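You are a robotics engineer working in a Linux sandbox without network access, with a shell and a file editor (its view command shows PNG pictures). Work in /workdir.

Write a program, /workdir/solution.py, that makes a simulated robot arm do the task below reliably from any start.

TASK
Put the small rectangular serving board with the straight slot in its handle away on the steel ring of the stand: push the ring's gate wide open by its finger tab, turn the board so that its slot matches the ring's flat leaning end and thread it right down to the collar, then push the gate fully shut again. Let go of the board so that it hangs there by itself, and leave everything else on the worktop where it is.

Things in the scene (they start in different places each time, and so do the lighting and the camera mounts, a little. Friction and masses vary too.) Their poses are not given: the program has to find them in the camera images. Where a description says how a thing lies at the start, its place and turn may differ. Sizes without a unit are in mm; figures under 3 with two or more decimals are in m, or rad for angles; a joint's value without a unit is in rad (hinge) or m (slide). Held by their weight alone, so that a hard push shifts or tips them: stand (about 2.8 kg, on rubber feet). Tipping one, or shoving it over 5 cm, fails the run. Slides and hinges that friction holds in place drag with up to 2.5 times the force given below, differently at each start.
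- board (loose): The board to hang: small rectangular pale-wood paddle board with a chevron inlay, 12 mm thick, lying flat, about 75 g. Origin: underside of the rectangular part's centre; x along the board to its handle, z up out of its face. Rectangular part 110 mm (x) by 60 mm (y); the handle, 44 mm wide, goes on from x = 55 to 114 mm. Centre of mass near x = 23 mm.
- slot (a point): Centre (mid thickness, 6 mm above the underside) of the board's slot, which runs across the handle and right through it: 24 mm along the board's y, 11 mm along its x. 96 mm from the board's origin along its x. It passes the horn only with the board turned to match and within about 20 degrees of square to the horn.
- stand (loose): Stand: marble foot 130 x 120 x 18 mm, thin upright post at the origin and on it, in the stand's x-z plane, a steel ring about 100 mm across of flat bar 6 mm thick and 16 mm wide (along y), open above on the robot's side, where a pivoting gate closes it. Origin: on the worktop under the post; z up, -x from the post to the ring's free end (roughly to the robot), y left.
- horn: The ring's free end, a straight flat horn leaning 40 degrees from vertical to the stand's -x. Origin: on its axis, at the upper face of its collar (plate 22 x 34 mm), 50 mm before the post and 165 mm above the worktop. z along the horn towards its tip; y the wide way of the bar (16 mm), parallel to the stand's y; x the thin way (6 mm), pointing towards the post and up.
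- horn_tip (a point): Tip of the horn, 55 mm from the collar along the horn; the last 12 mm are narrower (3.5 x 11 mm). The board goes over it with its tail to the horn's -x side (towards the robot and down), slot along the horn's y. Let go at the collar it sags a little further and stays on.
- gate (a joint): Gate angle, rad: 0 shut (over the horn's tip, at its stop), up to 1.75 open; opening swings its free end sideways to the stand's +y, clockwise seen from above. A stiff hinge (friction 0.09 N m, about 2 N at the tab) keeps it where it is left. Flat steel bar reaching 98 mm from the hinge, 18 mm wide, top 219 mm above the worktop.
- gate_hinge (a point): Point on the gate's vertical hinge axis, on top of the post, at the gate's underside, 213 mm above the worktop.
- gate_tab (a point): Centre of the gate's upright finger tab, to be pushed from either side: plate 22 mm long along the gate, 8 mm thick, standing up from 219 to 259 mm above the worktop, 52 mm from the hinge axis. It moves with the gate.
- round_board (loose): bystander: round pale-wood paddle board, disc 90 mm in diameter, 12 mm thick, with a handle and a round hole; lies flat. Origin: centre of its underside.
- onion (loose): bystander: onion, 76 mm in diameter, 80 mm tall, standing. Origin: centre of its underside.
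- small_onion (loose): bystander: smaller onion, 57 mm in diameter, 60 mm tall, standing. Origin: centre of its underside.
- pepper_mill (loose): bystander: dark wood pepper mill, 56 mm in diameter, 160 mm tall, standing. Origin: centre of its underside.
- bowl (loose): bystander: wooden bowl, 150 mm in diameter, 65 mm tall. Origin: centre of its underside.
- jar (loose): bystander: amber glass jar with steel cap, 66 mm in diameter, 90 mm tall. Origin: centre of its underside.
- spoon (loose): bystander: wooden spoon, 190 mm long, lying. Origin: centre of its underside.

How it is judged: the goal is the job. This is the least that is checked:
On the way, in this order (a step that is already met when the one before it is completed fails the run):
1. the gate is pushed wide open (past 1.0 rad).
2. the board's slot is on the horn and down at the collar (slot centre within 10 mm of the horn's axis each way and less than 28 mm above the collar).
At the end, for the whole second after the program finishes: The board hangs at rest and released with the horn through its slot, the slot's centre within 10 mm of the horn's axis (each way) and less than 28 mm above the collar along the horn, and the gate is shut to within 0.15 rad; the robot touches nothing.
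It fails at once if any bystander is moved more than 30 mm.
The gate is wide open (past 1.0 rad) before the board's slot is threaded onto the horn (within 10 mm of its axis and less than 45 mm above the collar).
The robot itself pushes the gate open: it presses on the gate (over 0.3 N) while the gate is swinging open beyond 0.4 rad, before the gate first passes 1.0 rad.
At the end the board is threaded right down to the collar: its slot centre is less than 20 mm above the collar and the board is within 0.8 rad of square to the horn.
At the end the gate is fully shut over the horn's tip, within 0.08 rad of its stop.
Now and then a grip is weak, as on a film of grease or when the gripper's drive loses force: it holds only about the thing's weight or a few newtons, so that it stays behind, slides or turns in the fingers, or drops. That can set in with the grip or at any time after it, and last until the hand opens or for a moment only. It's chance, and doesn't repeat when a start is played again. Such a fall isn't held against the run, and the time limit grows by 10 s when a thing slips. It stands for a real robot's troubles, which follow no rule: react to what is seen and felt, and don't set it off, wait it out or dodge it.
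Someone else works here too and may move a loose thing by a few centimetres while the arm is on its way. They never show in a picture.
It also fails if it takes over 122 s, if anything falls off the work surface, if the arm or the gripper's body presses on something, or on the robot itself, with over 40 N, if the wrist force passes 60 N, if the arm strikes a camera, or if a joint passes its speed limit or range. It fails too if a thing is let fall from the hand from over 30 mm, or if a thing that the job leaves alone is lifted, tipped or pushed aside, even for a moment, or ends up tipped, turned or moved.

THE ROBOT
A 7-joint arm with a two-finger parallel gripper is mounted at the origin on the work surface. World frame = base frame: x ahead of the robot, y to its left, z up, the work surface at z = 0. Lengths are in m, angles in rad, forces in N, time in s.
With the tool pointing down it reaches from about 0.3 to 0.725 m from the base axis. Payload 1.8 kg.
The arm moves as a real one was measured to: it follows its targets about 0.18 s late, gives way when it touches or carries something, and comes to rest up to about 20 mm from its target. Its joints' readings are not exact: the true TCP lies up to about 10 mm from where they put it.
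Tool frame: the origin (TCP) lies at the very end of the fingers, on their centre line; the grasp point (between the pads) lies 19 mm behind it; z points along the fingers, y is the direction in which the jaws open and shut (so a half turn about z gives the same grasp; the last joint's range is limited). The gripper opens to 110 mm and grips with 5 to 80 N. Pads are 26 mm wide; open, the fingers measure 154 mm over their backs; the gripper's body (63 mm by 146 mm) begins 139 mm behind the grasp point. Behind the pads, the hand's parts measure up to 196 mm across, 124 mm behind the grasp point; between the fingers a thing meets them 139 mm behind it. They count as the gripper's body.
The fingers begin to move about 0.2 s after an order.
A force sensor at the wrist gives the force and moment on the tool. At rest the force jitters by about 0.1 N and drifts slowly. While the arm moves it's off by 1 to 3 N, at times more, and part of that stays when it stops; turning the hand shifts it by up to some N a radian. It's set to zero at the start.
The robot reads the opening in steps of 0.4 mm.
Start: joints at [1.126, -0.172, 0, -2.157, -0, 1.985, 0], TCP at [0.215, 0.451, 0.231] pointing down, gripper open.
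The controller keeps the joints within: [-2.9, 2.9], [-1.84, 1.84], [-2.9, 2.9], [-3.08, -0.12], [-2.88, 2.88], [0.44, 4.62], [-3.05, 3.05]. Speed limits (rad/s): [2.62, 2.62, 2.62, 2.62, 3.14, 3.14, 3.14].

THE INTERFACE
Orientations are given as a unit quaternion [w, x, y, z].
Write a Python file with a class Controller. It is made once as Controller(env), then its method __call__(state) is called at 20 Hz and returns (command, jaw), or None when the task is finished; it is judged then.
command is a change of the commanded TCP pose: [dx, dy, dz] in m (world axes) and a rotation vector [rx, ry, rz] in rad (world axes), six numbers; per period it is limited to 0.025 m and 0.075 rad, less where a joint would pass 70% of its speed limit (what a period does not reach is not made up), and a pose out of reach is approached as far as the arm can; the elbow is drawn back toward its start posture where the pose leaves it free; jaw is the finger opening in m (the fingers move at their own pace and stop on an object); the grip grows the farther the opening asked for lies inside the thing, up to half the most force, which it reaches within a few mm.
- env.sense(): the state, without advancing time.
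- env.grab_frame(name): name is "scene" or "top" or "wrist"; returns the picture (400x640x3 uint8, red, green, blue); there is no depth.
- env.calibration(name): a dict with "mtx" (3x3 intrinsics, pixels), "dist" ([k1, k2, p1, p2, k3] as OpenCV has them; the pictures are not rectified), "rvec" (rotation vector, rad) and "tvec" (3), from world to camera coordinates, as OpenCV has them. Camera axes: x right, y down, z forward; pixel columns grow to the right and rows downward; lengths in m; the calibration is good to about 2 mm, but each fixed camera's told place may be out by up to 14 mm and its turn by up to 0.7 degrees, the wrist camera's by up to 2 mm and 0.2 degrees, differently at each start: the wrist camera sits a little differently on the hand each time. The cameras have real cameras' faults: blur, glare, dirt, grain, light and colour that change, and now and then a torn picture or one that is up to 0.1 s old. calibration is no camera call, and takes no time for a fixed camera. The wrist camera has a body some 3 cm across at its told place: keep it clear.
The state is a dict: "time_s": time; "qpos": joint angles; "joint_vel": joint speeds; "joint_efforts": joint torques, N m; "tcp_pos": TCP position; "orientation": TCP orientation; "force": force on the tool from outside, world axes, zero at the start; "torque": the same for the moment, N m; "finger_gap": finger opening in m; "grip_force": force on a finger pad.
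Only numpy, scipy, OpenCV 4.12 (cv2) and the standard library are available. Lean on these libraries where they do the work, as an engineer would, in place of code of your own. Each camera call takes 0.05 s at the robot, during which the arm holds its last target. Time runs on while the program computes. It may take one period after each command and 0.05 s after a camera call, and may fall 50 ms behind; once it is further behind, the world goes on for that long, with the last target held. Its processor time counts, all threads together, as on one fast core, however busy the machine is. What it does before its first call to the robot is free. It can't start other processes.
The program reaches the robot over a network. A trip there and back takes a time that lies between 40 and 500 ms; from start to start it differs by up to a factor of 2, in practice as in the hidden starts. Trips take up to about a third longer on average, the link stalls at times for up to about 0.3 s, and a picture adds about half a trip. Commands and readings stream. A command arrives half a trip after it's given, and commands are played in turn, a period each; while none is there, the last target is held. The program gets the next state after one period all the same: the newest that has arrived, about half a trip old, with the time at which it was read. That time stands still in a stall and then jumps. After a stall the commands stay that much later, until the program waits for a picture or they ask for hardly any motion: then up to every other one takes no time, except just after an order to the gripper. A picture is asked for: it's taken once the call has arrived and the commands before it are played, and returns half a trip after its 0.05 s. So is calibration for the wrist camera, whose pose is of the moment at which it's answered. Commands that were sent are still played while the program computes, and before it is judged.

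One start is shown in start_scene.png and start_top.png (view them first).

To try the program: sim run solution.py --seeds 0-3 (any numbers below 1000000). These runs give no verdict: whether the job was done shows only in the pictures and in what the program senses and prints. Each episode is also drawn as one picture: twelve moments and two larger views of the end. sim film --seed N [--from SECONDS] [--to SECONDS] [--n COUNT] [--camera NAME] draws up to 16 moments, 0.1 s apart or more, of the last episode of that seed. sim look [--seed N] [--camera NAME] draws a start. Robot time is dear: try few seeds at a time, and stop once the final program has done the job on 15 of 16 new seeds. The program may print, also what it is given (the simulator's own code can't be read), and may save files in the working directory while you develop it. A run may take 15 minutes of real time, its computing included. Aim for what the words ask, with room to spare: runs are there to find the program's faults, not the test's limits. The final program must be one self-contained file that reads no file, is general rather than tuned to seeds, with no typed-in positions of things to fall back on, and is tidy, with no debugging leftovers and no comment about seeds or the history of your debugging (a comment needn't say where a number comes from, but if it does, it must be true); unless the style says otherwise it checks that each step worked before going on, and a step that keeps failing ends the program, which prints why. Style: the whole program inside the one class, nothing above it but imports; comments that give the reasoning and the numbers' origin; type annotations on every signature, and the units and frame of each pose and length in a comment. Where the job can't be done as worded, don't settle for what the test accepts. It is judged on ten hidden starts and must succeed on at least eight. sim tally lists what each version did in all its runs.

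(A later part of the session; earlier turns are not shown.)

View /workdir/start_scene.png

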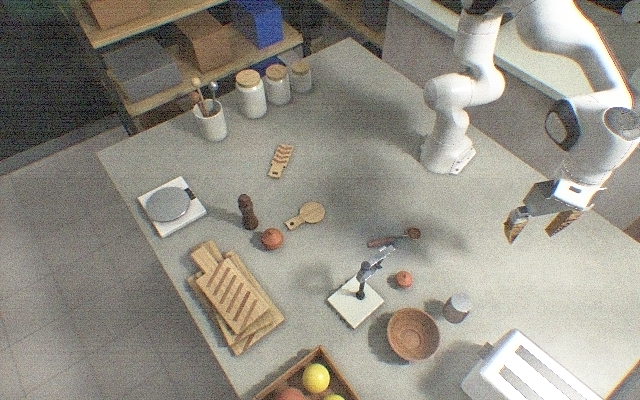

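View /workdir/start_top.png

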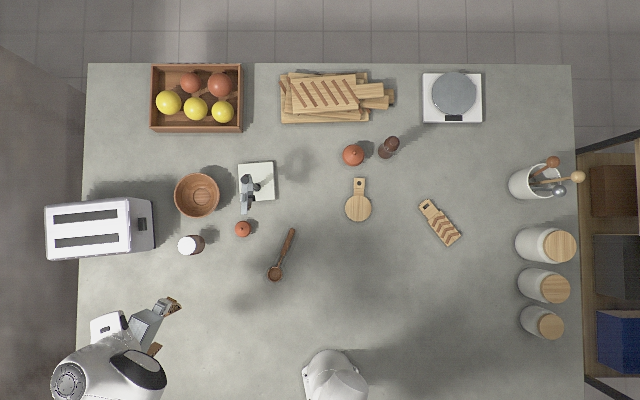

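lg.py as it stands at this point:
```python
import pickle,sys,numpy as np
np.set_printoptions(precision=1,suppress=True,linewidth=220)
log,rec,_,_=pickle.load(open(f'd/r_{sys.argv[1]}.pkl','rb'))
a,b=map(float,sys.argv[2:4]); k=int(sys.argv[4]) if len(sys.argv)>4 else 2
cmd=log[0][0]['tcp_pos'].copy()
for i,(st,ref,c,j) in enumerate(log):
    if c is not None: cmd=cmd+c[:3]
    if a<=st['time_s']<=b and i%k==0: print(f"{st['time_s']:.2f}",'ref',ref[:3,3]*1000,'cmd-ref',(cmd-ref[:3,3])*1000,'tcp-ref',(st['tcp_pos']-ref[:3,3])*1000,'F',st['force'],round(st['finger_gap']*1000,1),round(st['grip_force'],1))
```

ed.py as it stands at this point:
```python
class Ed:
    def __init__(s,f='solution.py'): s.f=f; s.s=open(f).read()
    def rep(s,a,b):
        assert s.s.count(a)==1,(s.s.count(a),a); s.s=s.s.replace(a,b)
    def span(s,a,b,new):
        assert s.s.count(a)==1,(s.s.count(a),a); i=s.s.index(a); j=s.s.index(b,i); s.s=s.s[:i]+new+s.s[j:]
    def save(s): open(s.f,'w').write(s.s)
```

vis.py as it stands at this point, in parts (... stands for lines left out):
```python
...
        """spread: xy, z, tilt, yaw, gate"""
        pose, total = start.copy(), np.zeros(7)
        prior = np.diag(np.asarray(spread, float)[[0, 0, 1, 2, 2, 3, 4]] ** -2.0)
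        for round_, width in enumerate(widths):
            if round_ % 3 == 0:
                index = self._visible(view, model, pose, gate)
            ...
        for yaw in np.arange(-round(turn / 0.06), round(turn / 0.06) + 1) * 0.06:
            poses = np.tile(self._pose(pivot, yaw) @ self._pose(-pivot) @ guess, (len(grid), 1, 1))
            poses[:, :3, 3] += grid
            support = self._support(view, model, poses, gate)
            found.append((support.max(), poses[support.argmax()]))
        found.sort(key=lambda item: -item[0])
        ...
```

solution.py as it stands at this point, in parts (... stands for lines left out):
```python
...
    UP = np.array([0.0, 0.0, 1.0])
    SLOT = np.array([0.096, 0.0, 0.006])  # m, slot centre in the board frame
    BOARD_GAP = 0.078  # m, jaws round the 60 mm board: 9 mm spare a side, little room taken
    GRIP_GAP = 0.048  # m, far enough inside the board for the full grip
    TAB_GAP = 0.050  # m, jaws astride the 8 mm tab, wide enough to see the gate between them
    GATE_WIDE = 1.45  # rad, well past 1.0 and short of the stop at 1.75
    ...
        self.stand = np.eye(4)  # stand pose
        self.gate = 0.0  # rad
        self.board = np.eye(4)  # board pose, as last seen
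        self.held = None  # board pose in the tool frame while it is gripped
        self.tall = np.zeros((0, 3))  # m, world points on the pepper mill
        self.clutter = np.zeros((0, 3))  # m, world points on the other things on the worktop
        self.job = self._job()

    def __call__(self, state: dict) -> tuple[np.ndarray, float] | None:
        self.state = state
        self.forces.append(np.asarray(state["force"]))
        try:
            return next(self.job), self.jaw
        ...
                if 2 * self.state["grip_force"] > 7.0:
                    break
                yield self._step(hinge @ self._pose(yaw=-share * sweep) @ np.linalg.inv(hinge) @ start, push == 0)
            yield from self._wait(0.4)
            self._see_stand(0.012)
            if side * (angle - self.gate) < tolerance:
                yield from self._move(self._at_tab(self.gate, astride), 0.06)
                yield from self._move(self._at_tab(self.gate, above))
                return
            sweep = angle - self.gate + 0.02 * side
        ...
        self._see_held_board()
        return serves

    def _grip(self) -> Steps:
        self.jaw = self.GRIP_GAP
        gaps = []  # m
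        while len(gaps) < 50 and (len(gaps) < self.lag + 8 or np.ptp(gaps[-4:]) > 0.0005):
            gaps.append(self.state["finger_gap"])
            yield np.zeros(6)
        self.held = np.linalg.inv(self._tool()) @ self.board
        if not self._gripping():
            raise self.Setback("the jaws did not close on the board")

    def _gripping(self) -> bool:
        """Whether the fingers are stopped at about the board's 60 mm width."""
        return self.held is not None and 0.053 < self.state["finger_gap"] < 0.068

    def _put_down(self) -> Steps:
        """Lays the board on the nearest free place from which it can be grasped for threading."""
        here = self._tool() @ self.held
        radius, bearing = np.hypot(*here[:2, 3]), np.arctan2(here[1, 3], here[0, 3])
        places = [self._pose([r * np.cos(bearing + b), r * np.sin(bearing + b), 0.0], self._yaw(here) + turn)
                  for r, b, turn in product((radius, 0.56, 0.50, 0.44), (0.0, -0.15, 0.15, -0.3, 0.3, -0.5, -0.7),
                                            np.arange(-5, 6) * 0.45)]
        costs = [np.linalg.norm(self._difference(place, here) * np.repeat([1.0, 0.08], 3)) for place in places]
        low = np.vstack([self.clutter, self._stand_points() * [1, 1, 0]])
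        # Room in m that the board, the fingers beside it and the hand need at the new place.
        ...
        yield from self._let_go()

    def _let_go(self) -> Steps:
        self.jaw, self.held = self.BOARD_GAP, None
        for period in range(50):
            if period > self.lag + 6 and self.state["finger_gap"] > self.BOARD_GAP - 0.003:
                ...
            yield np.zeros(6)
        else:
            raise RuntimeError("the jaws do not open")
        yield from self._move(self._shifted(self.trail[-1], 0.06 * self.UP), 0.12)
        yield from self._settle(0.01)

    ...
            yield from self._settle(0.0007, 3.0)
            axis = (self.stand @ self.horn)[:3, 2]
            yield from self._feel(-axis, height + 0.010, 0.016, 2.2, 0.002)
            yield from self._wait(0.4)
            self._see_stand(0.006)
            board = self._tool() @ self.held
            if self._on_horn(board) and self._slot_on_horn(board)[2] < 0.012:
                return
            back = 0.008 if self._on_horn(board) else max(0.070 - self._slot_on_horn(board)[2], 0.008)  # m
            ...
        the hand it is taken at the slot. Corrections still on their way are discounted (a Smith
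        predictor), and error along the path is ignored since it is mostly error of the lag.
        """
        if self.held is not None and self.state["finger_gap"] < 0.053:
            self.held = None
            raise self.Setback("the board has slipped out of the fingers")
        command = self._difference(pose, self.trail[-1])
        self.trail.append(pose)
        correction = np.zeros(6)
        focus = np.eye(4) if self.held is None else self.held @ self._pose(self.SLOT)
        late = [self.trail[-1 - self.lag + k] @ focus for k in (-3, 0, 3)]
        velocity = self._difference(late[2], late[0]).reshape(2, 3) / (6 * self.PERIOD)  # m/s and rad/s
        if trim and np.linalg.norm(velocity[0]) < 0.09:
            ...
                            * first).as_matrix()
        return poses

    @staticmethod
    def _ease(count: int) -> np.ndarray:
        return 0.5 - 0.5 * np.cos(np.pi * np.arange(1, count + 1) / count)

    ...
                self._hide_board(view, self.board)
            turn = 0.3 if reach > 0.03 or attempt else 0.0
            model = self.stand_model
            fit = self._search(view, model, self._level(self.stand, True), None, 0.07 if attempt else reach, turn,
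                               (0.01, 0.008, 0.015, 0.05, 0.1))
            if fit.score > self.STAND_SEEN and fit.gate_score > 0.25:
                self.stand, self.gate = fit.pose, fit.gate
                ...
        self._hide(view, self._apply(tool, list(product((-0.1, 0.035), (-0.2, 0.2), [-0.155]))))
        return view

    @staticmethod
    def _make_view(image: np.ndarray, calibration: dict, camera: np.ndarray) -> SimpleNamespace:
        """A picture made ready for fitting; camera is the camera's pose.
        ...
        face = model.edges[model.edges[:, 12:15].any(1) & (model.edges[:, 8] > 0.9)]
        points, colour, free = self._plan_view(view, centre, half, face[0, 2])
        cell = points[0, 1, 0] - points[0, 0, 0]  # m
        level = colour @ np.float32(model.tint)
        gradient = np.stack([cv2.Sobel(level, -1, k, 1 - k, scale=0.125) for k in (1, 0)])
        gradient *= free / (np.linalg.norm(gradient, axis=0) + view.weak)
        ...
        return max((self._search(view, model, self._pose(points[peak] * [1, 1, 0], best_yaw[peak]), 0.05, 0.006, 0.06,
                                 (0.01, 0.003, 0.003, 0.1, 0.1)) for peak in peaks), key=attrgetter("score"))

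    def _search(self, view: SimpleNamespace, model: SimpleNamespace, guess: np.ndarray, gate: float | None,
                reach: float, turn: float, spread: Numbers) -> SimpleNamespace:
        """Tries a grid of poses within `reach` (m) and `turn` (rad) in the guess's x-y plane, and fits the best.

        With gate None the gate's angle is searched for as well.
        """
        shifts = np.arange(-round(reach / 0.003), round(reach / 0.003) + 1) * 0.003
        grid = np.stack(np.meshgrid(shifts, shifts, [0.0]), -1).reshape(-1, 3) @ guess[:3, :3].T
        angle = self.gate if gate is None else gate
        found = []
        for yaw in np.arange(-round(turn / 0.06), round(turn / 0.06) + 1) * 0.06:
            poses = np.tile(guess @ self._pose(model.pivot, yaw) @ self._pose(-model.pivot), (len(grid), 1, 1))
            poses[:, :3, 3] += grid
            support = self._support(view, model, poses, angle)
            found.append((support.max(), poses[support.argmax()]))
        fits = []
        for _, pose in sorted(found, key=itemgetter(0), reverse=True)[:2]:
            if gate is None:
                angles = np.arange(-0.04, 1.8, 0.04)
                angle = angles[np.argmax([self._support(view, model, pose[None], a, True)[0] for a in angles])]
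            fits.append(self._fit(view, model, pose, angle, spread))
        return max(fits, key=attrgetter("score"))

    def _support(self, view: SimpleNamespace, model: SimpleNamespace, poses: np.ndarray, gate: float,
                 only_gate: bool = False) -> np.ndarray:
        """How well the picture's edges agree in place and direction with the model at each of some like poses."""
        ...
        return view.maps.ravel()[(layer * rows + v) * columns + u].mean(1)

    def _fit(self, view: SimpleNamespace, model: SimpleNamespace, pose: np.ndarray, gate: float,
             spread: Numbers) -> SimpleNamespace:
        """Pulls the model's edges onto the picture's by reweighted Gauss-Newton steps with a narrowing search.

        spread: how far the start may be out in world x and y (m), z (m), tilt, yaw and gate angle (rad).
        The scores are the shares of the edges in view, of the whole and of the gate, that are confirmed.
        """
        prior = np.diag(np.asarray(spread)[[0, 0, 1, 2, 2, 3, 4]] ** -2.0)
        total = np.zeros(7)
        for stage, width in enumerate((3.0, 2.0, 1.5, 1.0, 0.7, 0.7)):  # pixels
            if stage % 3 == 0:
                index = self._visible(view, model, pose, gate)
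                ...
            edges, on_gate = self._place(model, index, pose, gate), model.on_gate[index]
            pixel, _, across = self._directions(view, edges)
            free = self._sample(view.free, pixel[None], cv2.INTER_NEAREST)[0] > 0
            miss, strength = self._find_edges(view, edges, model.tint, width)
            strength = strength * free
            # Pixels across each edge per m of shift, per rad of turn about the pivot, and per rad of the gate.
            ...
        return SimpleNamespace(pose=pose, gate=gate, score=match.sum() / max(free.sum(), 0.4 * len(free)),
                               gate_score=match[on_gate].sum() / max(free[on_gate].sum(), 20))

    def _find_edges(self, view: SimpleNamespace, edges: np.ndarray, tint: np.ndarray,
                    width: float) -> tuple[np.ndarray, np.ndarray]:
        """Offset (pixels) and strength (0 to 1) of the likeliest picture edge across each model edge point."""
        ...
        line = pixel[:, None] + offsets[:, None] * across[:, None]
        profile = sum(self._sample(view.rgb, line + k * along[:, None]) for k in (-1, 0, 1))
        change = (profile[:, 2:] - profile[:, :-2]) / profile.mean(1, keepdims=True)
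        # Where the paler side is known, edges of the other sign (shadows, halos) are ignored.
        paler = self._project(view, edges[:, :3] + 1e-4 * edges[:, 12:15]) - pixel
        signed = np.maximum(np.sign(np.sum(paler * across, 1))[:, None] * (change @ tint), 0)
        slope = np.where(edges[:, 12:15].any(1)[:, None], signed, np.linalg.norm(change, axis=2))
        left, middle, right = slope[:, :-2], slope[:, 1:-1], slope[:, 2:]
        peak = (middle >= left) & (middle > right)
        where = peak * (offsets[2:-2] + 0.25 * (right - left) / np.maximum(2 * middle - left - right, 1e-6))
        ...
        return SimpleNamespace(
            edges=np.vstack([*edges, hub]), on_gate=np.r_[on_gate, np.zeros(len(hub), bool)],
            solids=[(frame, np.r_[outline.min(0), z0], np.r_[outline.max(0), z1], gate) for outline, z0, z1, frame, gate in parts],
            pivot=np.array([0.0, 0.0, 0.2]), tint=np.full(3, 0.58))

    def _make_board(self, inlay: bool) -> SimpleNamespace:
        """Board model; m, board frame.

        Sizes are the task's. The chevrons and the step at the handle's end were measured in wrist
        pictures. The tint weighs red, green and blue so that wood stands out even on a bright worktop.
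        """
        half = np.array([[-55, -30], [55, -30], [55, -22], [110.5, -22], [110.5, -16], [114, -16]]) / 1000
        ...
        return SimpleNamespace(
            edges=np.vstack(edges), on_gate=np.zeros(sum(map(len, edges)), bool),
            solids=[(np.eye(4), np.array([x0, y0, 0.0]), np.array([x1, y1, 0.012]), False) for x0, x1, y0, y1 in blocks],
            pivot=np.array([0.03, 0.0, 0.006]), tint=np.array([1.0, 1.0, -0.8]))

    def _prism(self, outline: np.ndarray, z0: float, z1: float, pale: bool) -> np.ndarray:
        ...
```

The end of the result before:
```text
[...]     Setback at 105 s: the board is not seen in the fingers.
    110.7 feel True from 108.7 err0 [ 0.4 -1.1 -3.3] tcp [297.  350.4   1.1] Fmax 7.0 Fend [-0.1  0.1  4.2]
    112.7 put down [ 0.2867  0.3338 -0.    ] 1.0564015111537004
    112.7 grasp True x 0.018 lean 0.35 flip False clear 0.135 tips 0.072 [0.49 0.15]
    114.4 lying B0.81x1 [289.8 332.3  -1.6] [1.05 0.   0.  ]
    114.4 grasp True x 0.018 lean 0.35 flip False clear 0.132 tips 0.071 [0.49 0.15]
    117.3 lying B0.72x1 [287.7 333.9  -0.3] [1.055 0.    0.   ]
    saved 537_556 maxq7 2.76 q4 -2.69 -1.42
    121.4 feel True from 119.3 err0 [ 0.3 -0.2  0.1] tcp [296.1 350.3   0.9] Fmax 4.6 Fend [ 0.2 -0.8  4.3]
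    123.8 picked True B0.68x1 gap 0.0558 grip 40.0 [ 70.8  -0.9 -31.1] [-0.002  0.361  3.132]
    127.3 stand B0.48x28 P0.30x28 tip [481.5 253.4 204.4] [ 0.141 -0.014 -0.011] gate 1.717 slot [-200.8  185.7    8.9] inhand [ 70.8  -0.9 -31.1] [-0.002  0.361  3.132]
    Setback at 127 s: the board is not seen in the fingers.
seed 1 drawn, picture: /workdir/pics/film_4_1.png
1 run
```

```bash
cd /workdir; cat > vw.py <<'E'
import pickle,sys,cv2,numpy as np,importlib
from solution import Controller
from scipy.spatial.transform import Rotation
np.set_printoptions(precision=3,suppress=True,linewidth=220)
def blank():
    C=Controller.__new__(Controller); C.horn=C._pose([-.05,0,.165],pitch=-np.radians(40)); C.stand_model=C._make_stand(); C.board_models=[C._make_board(True),C._make_board(False)]; C.gate=0; return C
C=blank()
class Env:
    def grab_frame(s,n): return s.r['im']
    def sense(s): return s.r['st']
def load(n):
    log,rec,w,m=pickle.load(open(f'd/r_{n}.pkl','rb'))
    for r in rec: r['w']=w; r['m']=m
    return rec
def view(r):
    C.env=Env(); C.env.r=r; C.wrist=r['w']; C.mount=r['m']; C.state=r['st']
    if r['cal']['mtx'][0,0]>300: return C._make_view(r['im'],r['cal'],r['cam'])
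    return C._wrist_view()
def draw(r,fits=None,size=640,dots=True):
    v=view(r); M=dict(S=C.stand_model,B=C.board_models[0],P=C.board_models[1]); px=[];col=[]
    if fits is None:
        fits={}
        for k,f,free,a in r['fits']:
            if k not in fits or f.score>fits[k].score: fits[k]=f
        if 'B' in fits and 'P' in fits: fits.pop('P' if fits['B'].score>fits['P'].score else 'B')
    for k,f in fits.items():
        if f.score==0: continue
        if k=='S' and 'B' in fits: C._hide_board(v,fits['B'].pose)
        i=C._visible(v,M[k],f.pose,f.gate); e=C._place(M[k],i,f.pose,f.gate); p=C._project(v,e[:,:3]); m,s=C._find_edges(v,e,M[k].tint,.7)
        fr=C._sample(v.free,p[None],0)[0]>0; px.append(p[fr]); col.append((s*np.exp(-.5*(m/.6)**2))[fr])
    px=np.vstack(px+[[[320,200]]]); col=np.concatenate(col+[[0]])
    c=(px.min(0)+px.max(0))/2; h=max(max(px.max(0)-px.min(0))/2+15,200*(len(px)<5)); k=size/2/h
    A=np.array([[k,0,size/2-k*c[0]],[0,k,size/2-k*c[1]]]); im=r['im']
    g=np.uint8(255*np.clip(im[...,::-1]/np.percentile(im,99.5),0,1)**.8)
    o=cv2.warpAffine(g,A,(size,size),flags=cv2.INTER_CUBIC)
    if dots:
      for p,s in zip(px@A[:,:2].T+A[:,2],col): cv2.circle(o,tuple(np.int32(p*16)),18,(0,int(255*s),int(255*(1-s))),-1,cv2.LINE_AA,4)
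    cv2.putText(o,f"{r['st']['time_s']:.1f} "+' '.join(f'{k}{f.score:.2f}' for k,f in fits.items()),(5,20),0,.6,(0,255,255),2)
    return o
def tile(out,n=3):
    out=out+[out[0]*0]*(-len(out)%n); cv2.imwrite('m.png',np.vstack([np.hstack(out[i:i+n]) for i in range(0,len(out),n)]))
def at(rec,t): return min(rec,key=lambda r:abs(r['st']['time_s']-t))
if __name__=='__main__':
    out=[]
    for a in sys.argv[1:]:
        if '_' in a: rec=load(a)
        else: out.append(draw(at(rec,float(a))))
    tile(out)
E
python3 vw.py 537_556 12.7 14.6 17.7 27.1 53.5 58.4; python3 lg.py 537_556 31 34 2
```

View /workdir/m.png

```text
31.03 ref [ 554.5 -262.     1.9] cmd-ref [ 6.8 -7.9  0.5] tcp-ref [ 0.7 -0.4  0. ] F [-1.7  1.2  2.9] 78.1 1.6
31.13 ref [ 554.5 -262.     1.9] cmd-ref [ 6.8 -7.9  0.5] tcp-ref [ 1.5 -0.9  0.7] F [-0.6  1.   1. ] 78.1 0.5
31.23 ref [ 554.5 -262.     1.9] cmd-ref [ 6.8 -7.9  0.5] tcp-ref [ 1.7 -0.9  0.9] F [-0.8  0.8  0.7] 78.1 0.3
31.32 ref [ 554.5 -262.     1.9] cmd-ref [ 6.8 -7.9  0.5] tcp-ref [ 1.6 -0.9  0.8] F [-0.8  0.8  0.7] 78.1 0.3
31.43 ref [ 554.5 -262.     1.9] cmd-ref [ 6.8 -7.9  0.5] tcp-ref [ 1.6 -0.9  0.9] F [-0.6  0.6  0.8] 78.1 0.3
31.53 ref [ 554.5 -262.     1.9] cmd-ref [ 6.8 -7.9  0.5] tcp-ref [ 1.6 -0.9  0.9] F [-0.6  0.7  0.6] 78.1 0.3
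31.63 ref [ 554.5 -262.     1.9] cmd-ref [ 6.8 -7.9  0.5] tcp-ref [ 1.8 -1.2  1. ] F [ 0.3  0.5 -0. ] 57.3 40.1
31.73 ref [ 554.5 -262.     1.9] cmd-ref [ 6.8 -7.9  0.5] tcp-ref [ 1.8 -1.2  1. ] F [-0.5  0.7  0. ] 57.3 40.1
31.83 ref [ 554.5 -262.     1.9] cmd-ref [ 6.8 -7.9  0.5] tcp-ref [ 1.8 -1.2  1. ] F [-0.5  1.   0.1] 56.9 16.5
31.93 ref [ 554.5 -262.     1.9] cmd-ref [ 6.8 -7.9  0.5] tcp-ref [ 1.8 -1.2  1. ] F [-0.2  0.7 -0.1] 59.5 2.7
32.03 ref [ 554.5 -262.     1.9] cmd-ref [ 6.8 -7.9  0.5] tcp-ref [ 1.8 -1.2  1.1] F [-0.5  0.8 -0.1] 59.5 2.6
32.13 ref [ 554.5 -262.     6. ] cmd-ref [ 5.8 -7.3  0.5] tcp-ref [ 1.8 -1.2 -3. ] F [-0.3  0.7 -0. ] 59.5 2.6
32.23 ref [ 554.5 -262.    16.4] cmd-ref [ 5.2 -6.9 -0.1] tcp-ref [  1.7  -1.2 -13.3] F [-0.4  0.6  0.2] 59.5 2.6
32.33 ref [ 554.5 -262.    28.2] cmd-ref [ 4.8 -6.6 -0.4] tcp-ref [  1.7  -1.2 -25.1] F [-0.3  0.7 -0.1] 59.5 2.6
32.43 ref [ 554.5 -262.    35.9] cmd-ref [ 4.6 -6.4 -0.4] tcp-ref [  1.7  -1.2 -32.8] F [-0.5  0.8 -0.1] 59.5 2.6
32.53 ref [ 554.5 -262.    36.9] cmd-ref [ 4.3 -6.2 -0.4] tcp-ref [  1.9  -1.4 -33.6] F [-1.   1.  -0.6] 59.5 2.5
32.63 ref [ 554.5 -262.    36.9] cmd-ref [ 3.9 -5.9 -0.4] tcp-ref [  3.3  -2.7 -31.4] F [-0.5  0.7 -1.2] 59.1 2.5
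32.73 ref [ 554.5 -262.    36.9] cmd-ref [ 2.4 -4.6 -0.4] tcp-ref [  5.8  -4.9 -25.1] F [-0.5  0.1 -0.6] 56.9 2.4
32.83 ref [ 554.5 -262.    36.9] cmd-ref [ 2.4 -4.6 -0.4] tcp-ref [  7.7  -6.  -16.1] F [-0.1  0.3  0.7] 49.3 0.0
32.93 ref [ 554.5 -262.    36.9] cmd-ref [ 2.4 -4.6 -0.4] tcp-ref [ 8.9 -6.4 -8.5] F [-0.4  0.9  1.4] 48.2 0.0
33.03 ref [ 554.5 -262.    36.9] cmd-ref [ 2.4 -4.6 -0.4] tcp-ref [ 9.5 -6.7 -4.8] F [-0.4  0.4  0.6] 48.2 0.0
33.13 ref [ 554.5 -262.    36.9] cmd-ref [ 2.4 -4.6 -0.4] tcp-ref [ 9.3 -6.5 -4.4] F [-0.3  0.3 -0.1] 48.2 0.0
33.23 ref [ 554.5 -262.    36.9] cmd-ref [ 2.4 -4.6 -0.4] tcp-ref [ 8.8 -6.3 -4.8] F [-0.5  0.5  0.4] 54.8 0.0
33.33 ref [ 554.5 -262.    36.9] cmd-ref [ 2.4 -4.6 -0.4] tcp-ref [ 8.5 -6.1 -5.1] F [-0.4  0.6  0.3] 75.2 0.0
33.43 ref [ 554.5 -262.    36.9] cmd-ref [ 2.4 -4.6 -0.4] tcp-ref [ 8.4 -6.  -5.1] F [-0.4  0.5  0.3] 77.7 0.0
33.53 ref [ 554.5 -262.    38.4] cmd-ref [ 0.4 -3.2 -0.4] tcp-ref [ 8.4 -6.  -6.6] F [-0.6  0.7  0. ] 78.1 0.0
33.63 ref [ 554.5 -262.    49.3] cmd-ref [-2.5 -1.2 -0.4] tcp-ref [  8.4  -6.  -17.5] F [-0.4  0.2  0.2] 78.1 0.0
33.73 ref [ 554.5 -262.    66.9] cmd-ref [-4.5  0.1  0. ] tcp-ref [  8.4  -6.  -35.1] F [-0.5  0.4  0.2] 78.1 0.0
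33.83 ref [ 554.5 -262.    84.6] cmd-ref [-5.9  1.1  0.3] tcp-ref [  8.4  -6.  -52.8] F [-0.3  0.5  0. ] 78.1 0.0
33.92 ref [ 554.5 -262.    95.5] cmd-ref [-6.9  1.8  0.3] tcp-ref [  8.   -5.5 -63.5] F [-0.5  0.5 -0.5] 78.1 0.0
```

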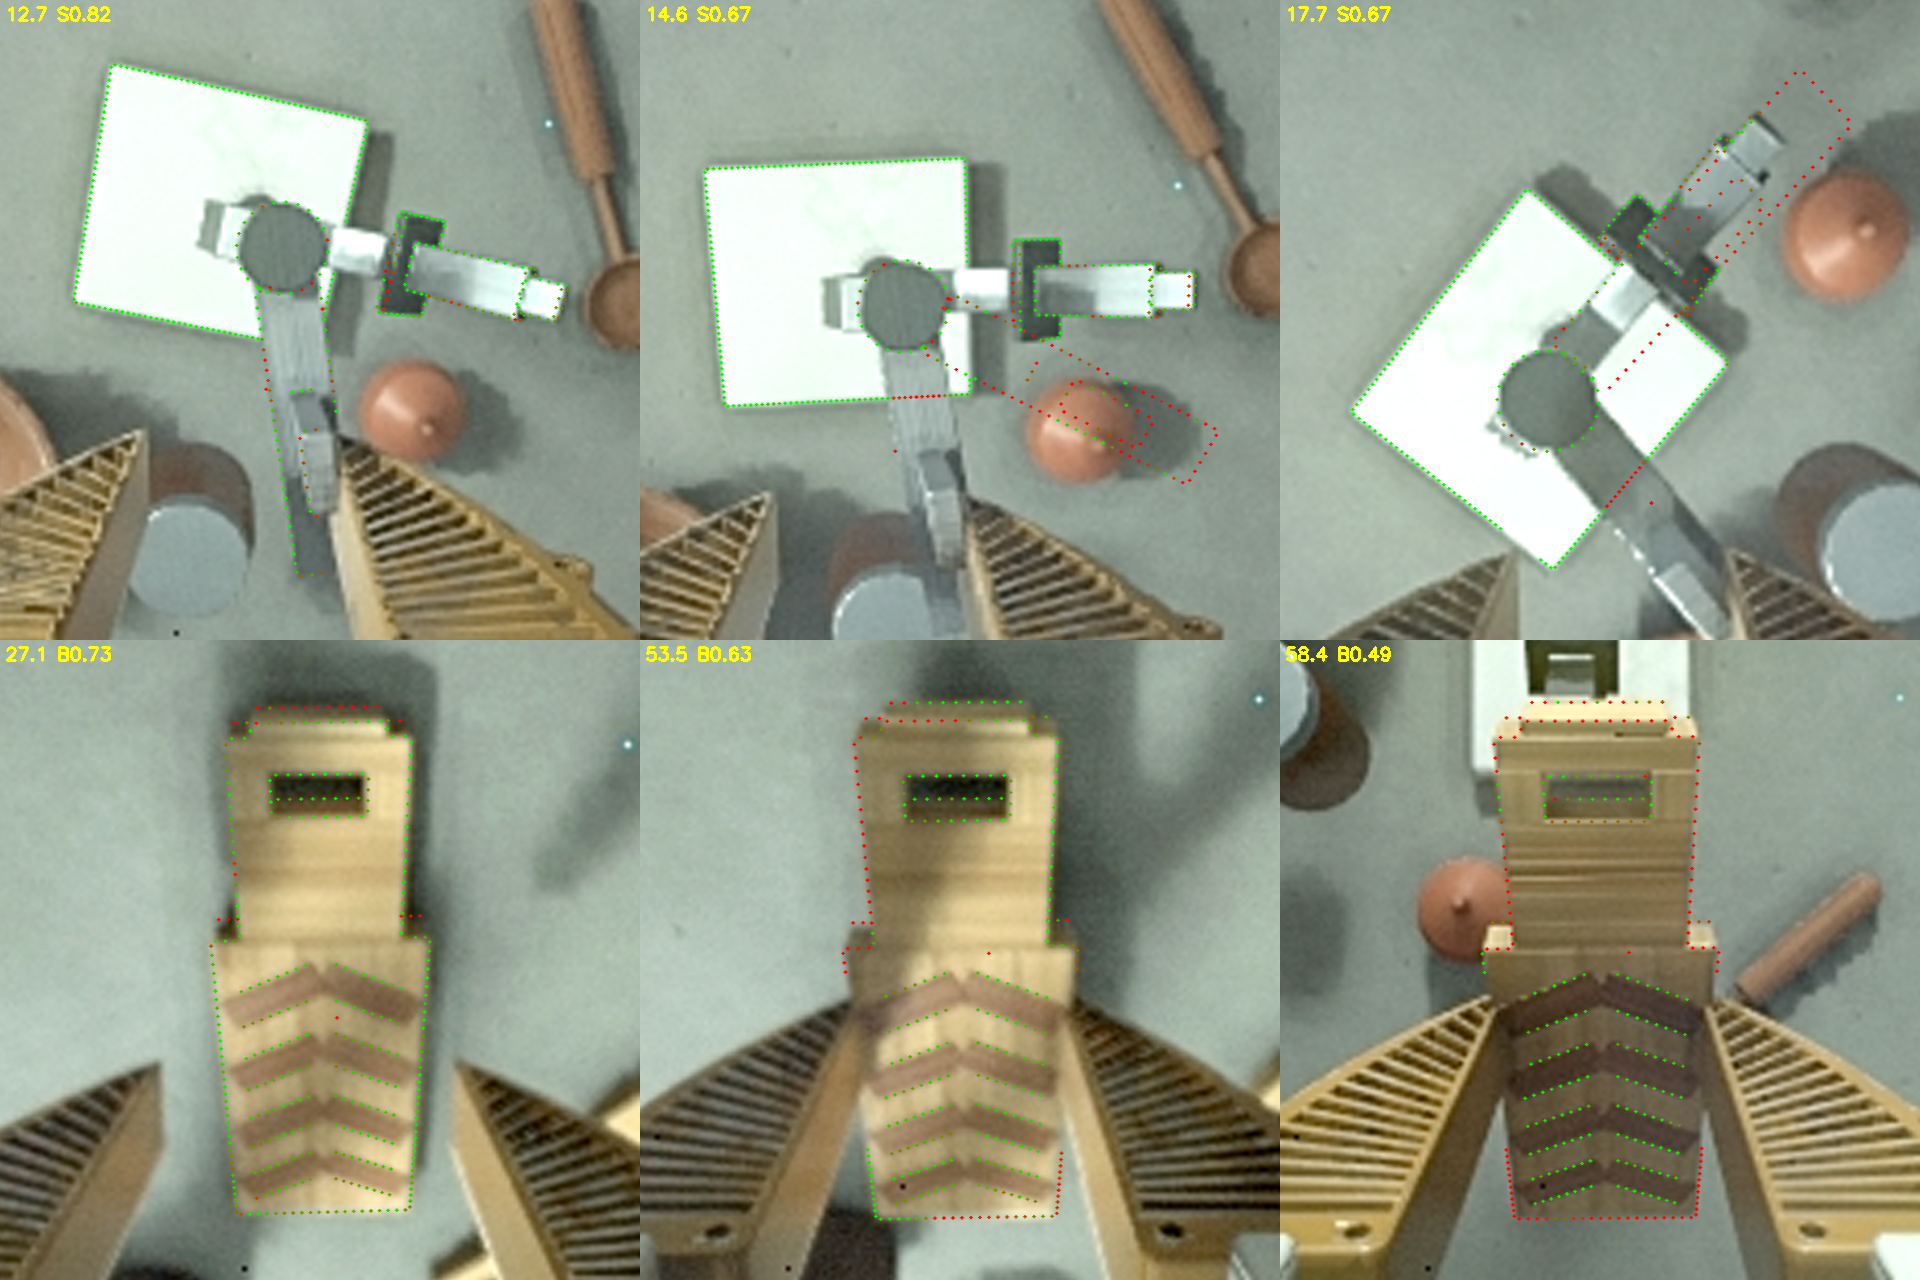

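```bash
cd /workdir; python3 - <<'E'
from ed import Ed
e=Ed()
e.rep("GRIP_GAP = 0.048  # m, far enough inside the board for the full grip","GRIP_GAP = 0.044  # m, far enough inside the board for the full grip\n    EMPTY_GAP = 0.050  # m; on the board the fingers flex and read 55 to 60 mm")
e.rep('return self.held is not None and 0.053 < self.state["finger_gap"] < 0.068','return self.held is not None and self.EMPTY_GAP < self.state["finger_gap"] < 0.068')
e.rep('self.state["finger_gap"] < 0.053:','self.state["finger_gap"] < self.EMPTY_GAP:')
e.span("    def _grip(self)","    def _gripping",'''    def _grip(self) -> Steps:
        """Closes the jaws on the board; a grip that feels weak is opened and taken again."""
        for _ in range(3):
            yield from self._set_jaw(self.GRIP_GAP)
            # The full grip is 40 N.
            if self.state["grip_force"] > 20.0 or self.state["finger_gap"] < self.EMPTY_GAP:
                break
            print(f"The grip is weak at {self.state['time_s']:.0f} s.")
            yield from self._set_jaw(self.BOARD_GAP)
        self.held = np.linalg.inv(self._tool()) @ self.board
        if not self._gripping():
            raise self.Setback("the jaws did not close on the board")

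    def _set_jaw(self, gap: float) -> Steps:
        """Orders an opening (m) and waits until the fingers have stopped."""
        self.jaw = gap
        gaps = []  # m
        while len(gaps) < 50 and (len(gaps) < self.lag + 9 or np.ptp(gaps[-5:]) > 0.0005):
            gaps.append(self.state["finger_gap"])
            yield np.zeros(6)

''')
e.span("        self.jaw, self.held = self.BOARD_GAP, None","        yield from self._move(self._shifted(self.trail[-1], 0.06",'''        self.held = None
        for _ in range(3):
            yield from self._set_jaw(self.BOARD_GAP)
            if self.state["finger_gap"] > self.BOARD_GAP - 0.003:
                break
        else:
            raise RuntimeError("the jaws do not open")
''')
e.span("        # Where the paler side is known","        left, middle",'''        # Where the paler side is known, edges of the other sign (shadows, halos) are ignored. It is
        # not known between two faces that are both in view.
        paler = self._project(view, edges[:, :3] + 1e-4 * edges[:, 12:15]) - pixel
        signed = np.maximum((np.sign(np.sum(paler * across, 1))[:, None, None] * (change @ tints.T)).max(2), 0)
        sight = view.eye - edges[:, :3]
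        facing = np.minimum(np.sum(sight * edges[:, 6:9], 1), np.sum(sight * edges[:, 9:12], 1))
        crease = (facing > 0.25 * np.linalg.norm(sight, axis=1)) & (np.sum(edges[:, 6:9] * edges[:, 9:12], 1) < 0.5)
        slope = np.where((edges[:, 12:15].any(1) & ~crease)[:, None], signed, np.linalg.norm(change, axis=2))
''')
e.rep("tint: np.ndarray,","tints: np.ndarray,")
e.rep("edges, model.tint, width","edges, model.tints, width")
e.rep("np.float32(model.tint)","np.float32(model.tints[0])")
e.rep("tint=np.full(3, 0.58)","tints=np.full((1, 3), 0.58)")
e.rep("tint=np.array([1.0, 1.0, -0.8])","tints=np.array([[1.0, 1.0, -0.8], [2.0, 0.0, -2.0]])")
e.rep("pictures. The tint weighs red, green and blue so that wood stands out even on a bright worktop.","pictures. The tints weigh red, green and blue into what counts as paler: the first goes by\n        brightness and hue, the second by hue alone, for a board in the hand's shadow.")
# gate prior
e.rep('''guess: np.ndarray, gate: float | None,
                reach: float, turn: float, spread: Numbers) -> SimpleNamespace:''','''guess: np.ndarray, gate: float,
                reach: float, turn: float, spread: Numbers, swing: float = 0.0) -> SimpleNamespace:''')
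e.rep("With gate None the gate's angle is searched for as well.","The gate's angle is searched for within `swing` (rad) of the given one.")
e.rep("        angle = self.gate if gate is None else gate\n","")
e.rep("support = self._support(view, model, poses, angle)","support = self._support(view, model, poses, gate)")
e.span("            if gate is None:","        return max(fits, key=attrgetter(\"score\"))\n\n    def _support",'''            fits.append(self._fit(view, model, pose, gate, spread))
        best = max(fits, key=attrgetter("score"))
        if swing:
            angles = np.unique(np.clip(gate + np.arange(-swing, swing + 0.01, 0.05), 0.0, 1.75))
            support = [self._support(view, model, best.pose[None], angle, True)[0] for angle in angles]
            fits += [self._fit(view, model, best.pose, angles[k], spread, (1.5, 1.0, 0.7)) for k in np.argsort(support)[-4:]]
''')
e.rep('''             spread: Numbers) -> SimpleNamespace:
        """Pulls''','''             spread: Numbers, widths: Numbers = (3.0, 2.0, 1.5, 1.0, 0.7, 0.7)) -> SimpleNamespace:
        """Pulls''')
e.rep("enumerate((3.0, 2.0, 1.5, 1.0, 0.7, 0.7)):  # pixels","enumerate(widths):")
e.rep("        The scores are the shares","        widths: how far off (pixels) an edge is looked for in each step.\n        The scores are the shares")
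e.rep('''self._level(self.stand, True), None, 0.07 if attempt else reach, turn,
                               (0.01, 0.008, 0.015, 0.05, 0.1))''','''self._level(self.stand, True), self.gate, 0.07 if attempt else reach, turn,
                               (0.01, 0.008, 0.015, 0.05, 0.1), 0.3 if attempt < 2 else 1.75)''')
e.rep('''            yield from self._wait(0.4)
            self._see_stand(0.012)''','''            yield from self._wait(0.4)
            # The angle at which the tab would lie against the pad is where the gate is looked for.
            pad = self._apply(np.linalg.inv(self.stand) @ self._tool(), [0.0, touch, 0.0])  # m, stand frame
            self.gate = np.arctan2(pad[1], -pad[0])
            self._see_stand(0.012)''')
e.rep("self._level(self.stand, True), self.gate","self._upright(self.stand), self.gate")
e.rep("    @staticmethod\n    def _yaw",'''    def _upright(self, stand: np.ndarray) -> np.ndarray:
        """The stand pose without its tilt, with the ring, which is measured best, left where it is."""
        pivot = self._pose(self.stand_model.pivot)
        return self._level(stand @ pivot, True) @ np.linalg.inv(pivot)

    @staticmethod
    def _yaw''')
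e.save()
E
sed -i 's/M\[k\].tint,/M[k].tints,/' vw.py
cat > t4.py <<'E'
from vw import *
import time
rec=load('537_556'); out=[]
for t,g in [(5.6,.08),(12.7,1.3),(14.6,1.4),(17.7,1.6)]:
    r=at(rec,t); v=view(r); t0=time.time(); f=C._search(v,C.stand_model,C._upright(r['stand']),g,.03,.3,(0.01, 0.008, 0.015, 0.05, 0.1),.3); print(time.time()-t0,f.score,f.gate_score,f.gate); out.append(draw(r,dict(S=f)))
for t in (53.5,58.4,77.2,81.3,104.8):
    r=at(rec,t); v=view(r); T=C._tool(); f=C._search(v,C.board_models[0],T@r['held'],0,.021,0,(0.005, 0.005, 0.04, 0.05, 1.0)); H=np.linalg.inv(T)@f.pose; print(f.score,C._apply(H,C.SLOT)*1000,Rotation.from_matrix(H[:3,:3]).as_euler('ZYX'))
    fs=dict(B=f)
    if t in (58.4,81.3,104.8):
        C._hide_board(v,f.pose); s=C._search(v,C.stand_model,C._upright(r['stand']),1.7,.06,.3,(0.01, 0.008, 0.015, 0.05, 0.1),.3); print('   ',s.score,s.gate_score,s.gate,C._apply(s.pose@C.horn,[0,0,.055])*1000); fs['S']=s
    out.append(draw(r,fs))
tile(out)
E
python3 t4.py
```

View /workdir/m.png

```text
0.10461997985839844 0.8591817584593333 0.7603941696679098 0.08717809301168913
0.09938430786132812 0.8212710541761277 0.6522635539834837 1.2245373841002252
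0.09929513931274414 0.7997501541131519 0.6175285367782968 1.428793683128605
0.10205221176147461 0.8076248530774568 0.7132494159653728 1.767354604452931
0.7444996284909081 [ 71.285  -1.188 -30.283] [-0.004  0.37  -3.117]
0.7803024231260565 [ 70.825  -1.154 -31.093] [-0.003  0.374 -3.138]
    0.7622589746818745 0.7242721272327954 1.7568865603603774 [480.429 264.031 207.281]
0.7188253595554843 [ 70.695  -1.118 -31.257] [-0.004  0.359  3.128]
0.786074803202098 [ 70.073  -1.248 -31.514] [-0.005  0.366  3.119]
    0.792540361963458 0.7524844136428798 1.7609993163959625 [479.59  263.678 207.877]
0.7665251745197981 [ 69.826  -1.037 -31.024] [-0.002  0.364  3.125]
    0.7567795404483766 0.7329086576074005 1.7518994753413883 [480.252 264.064 207.389]
```

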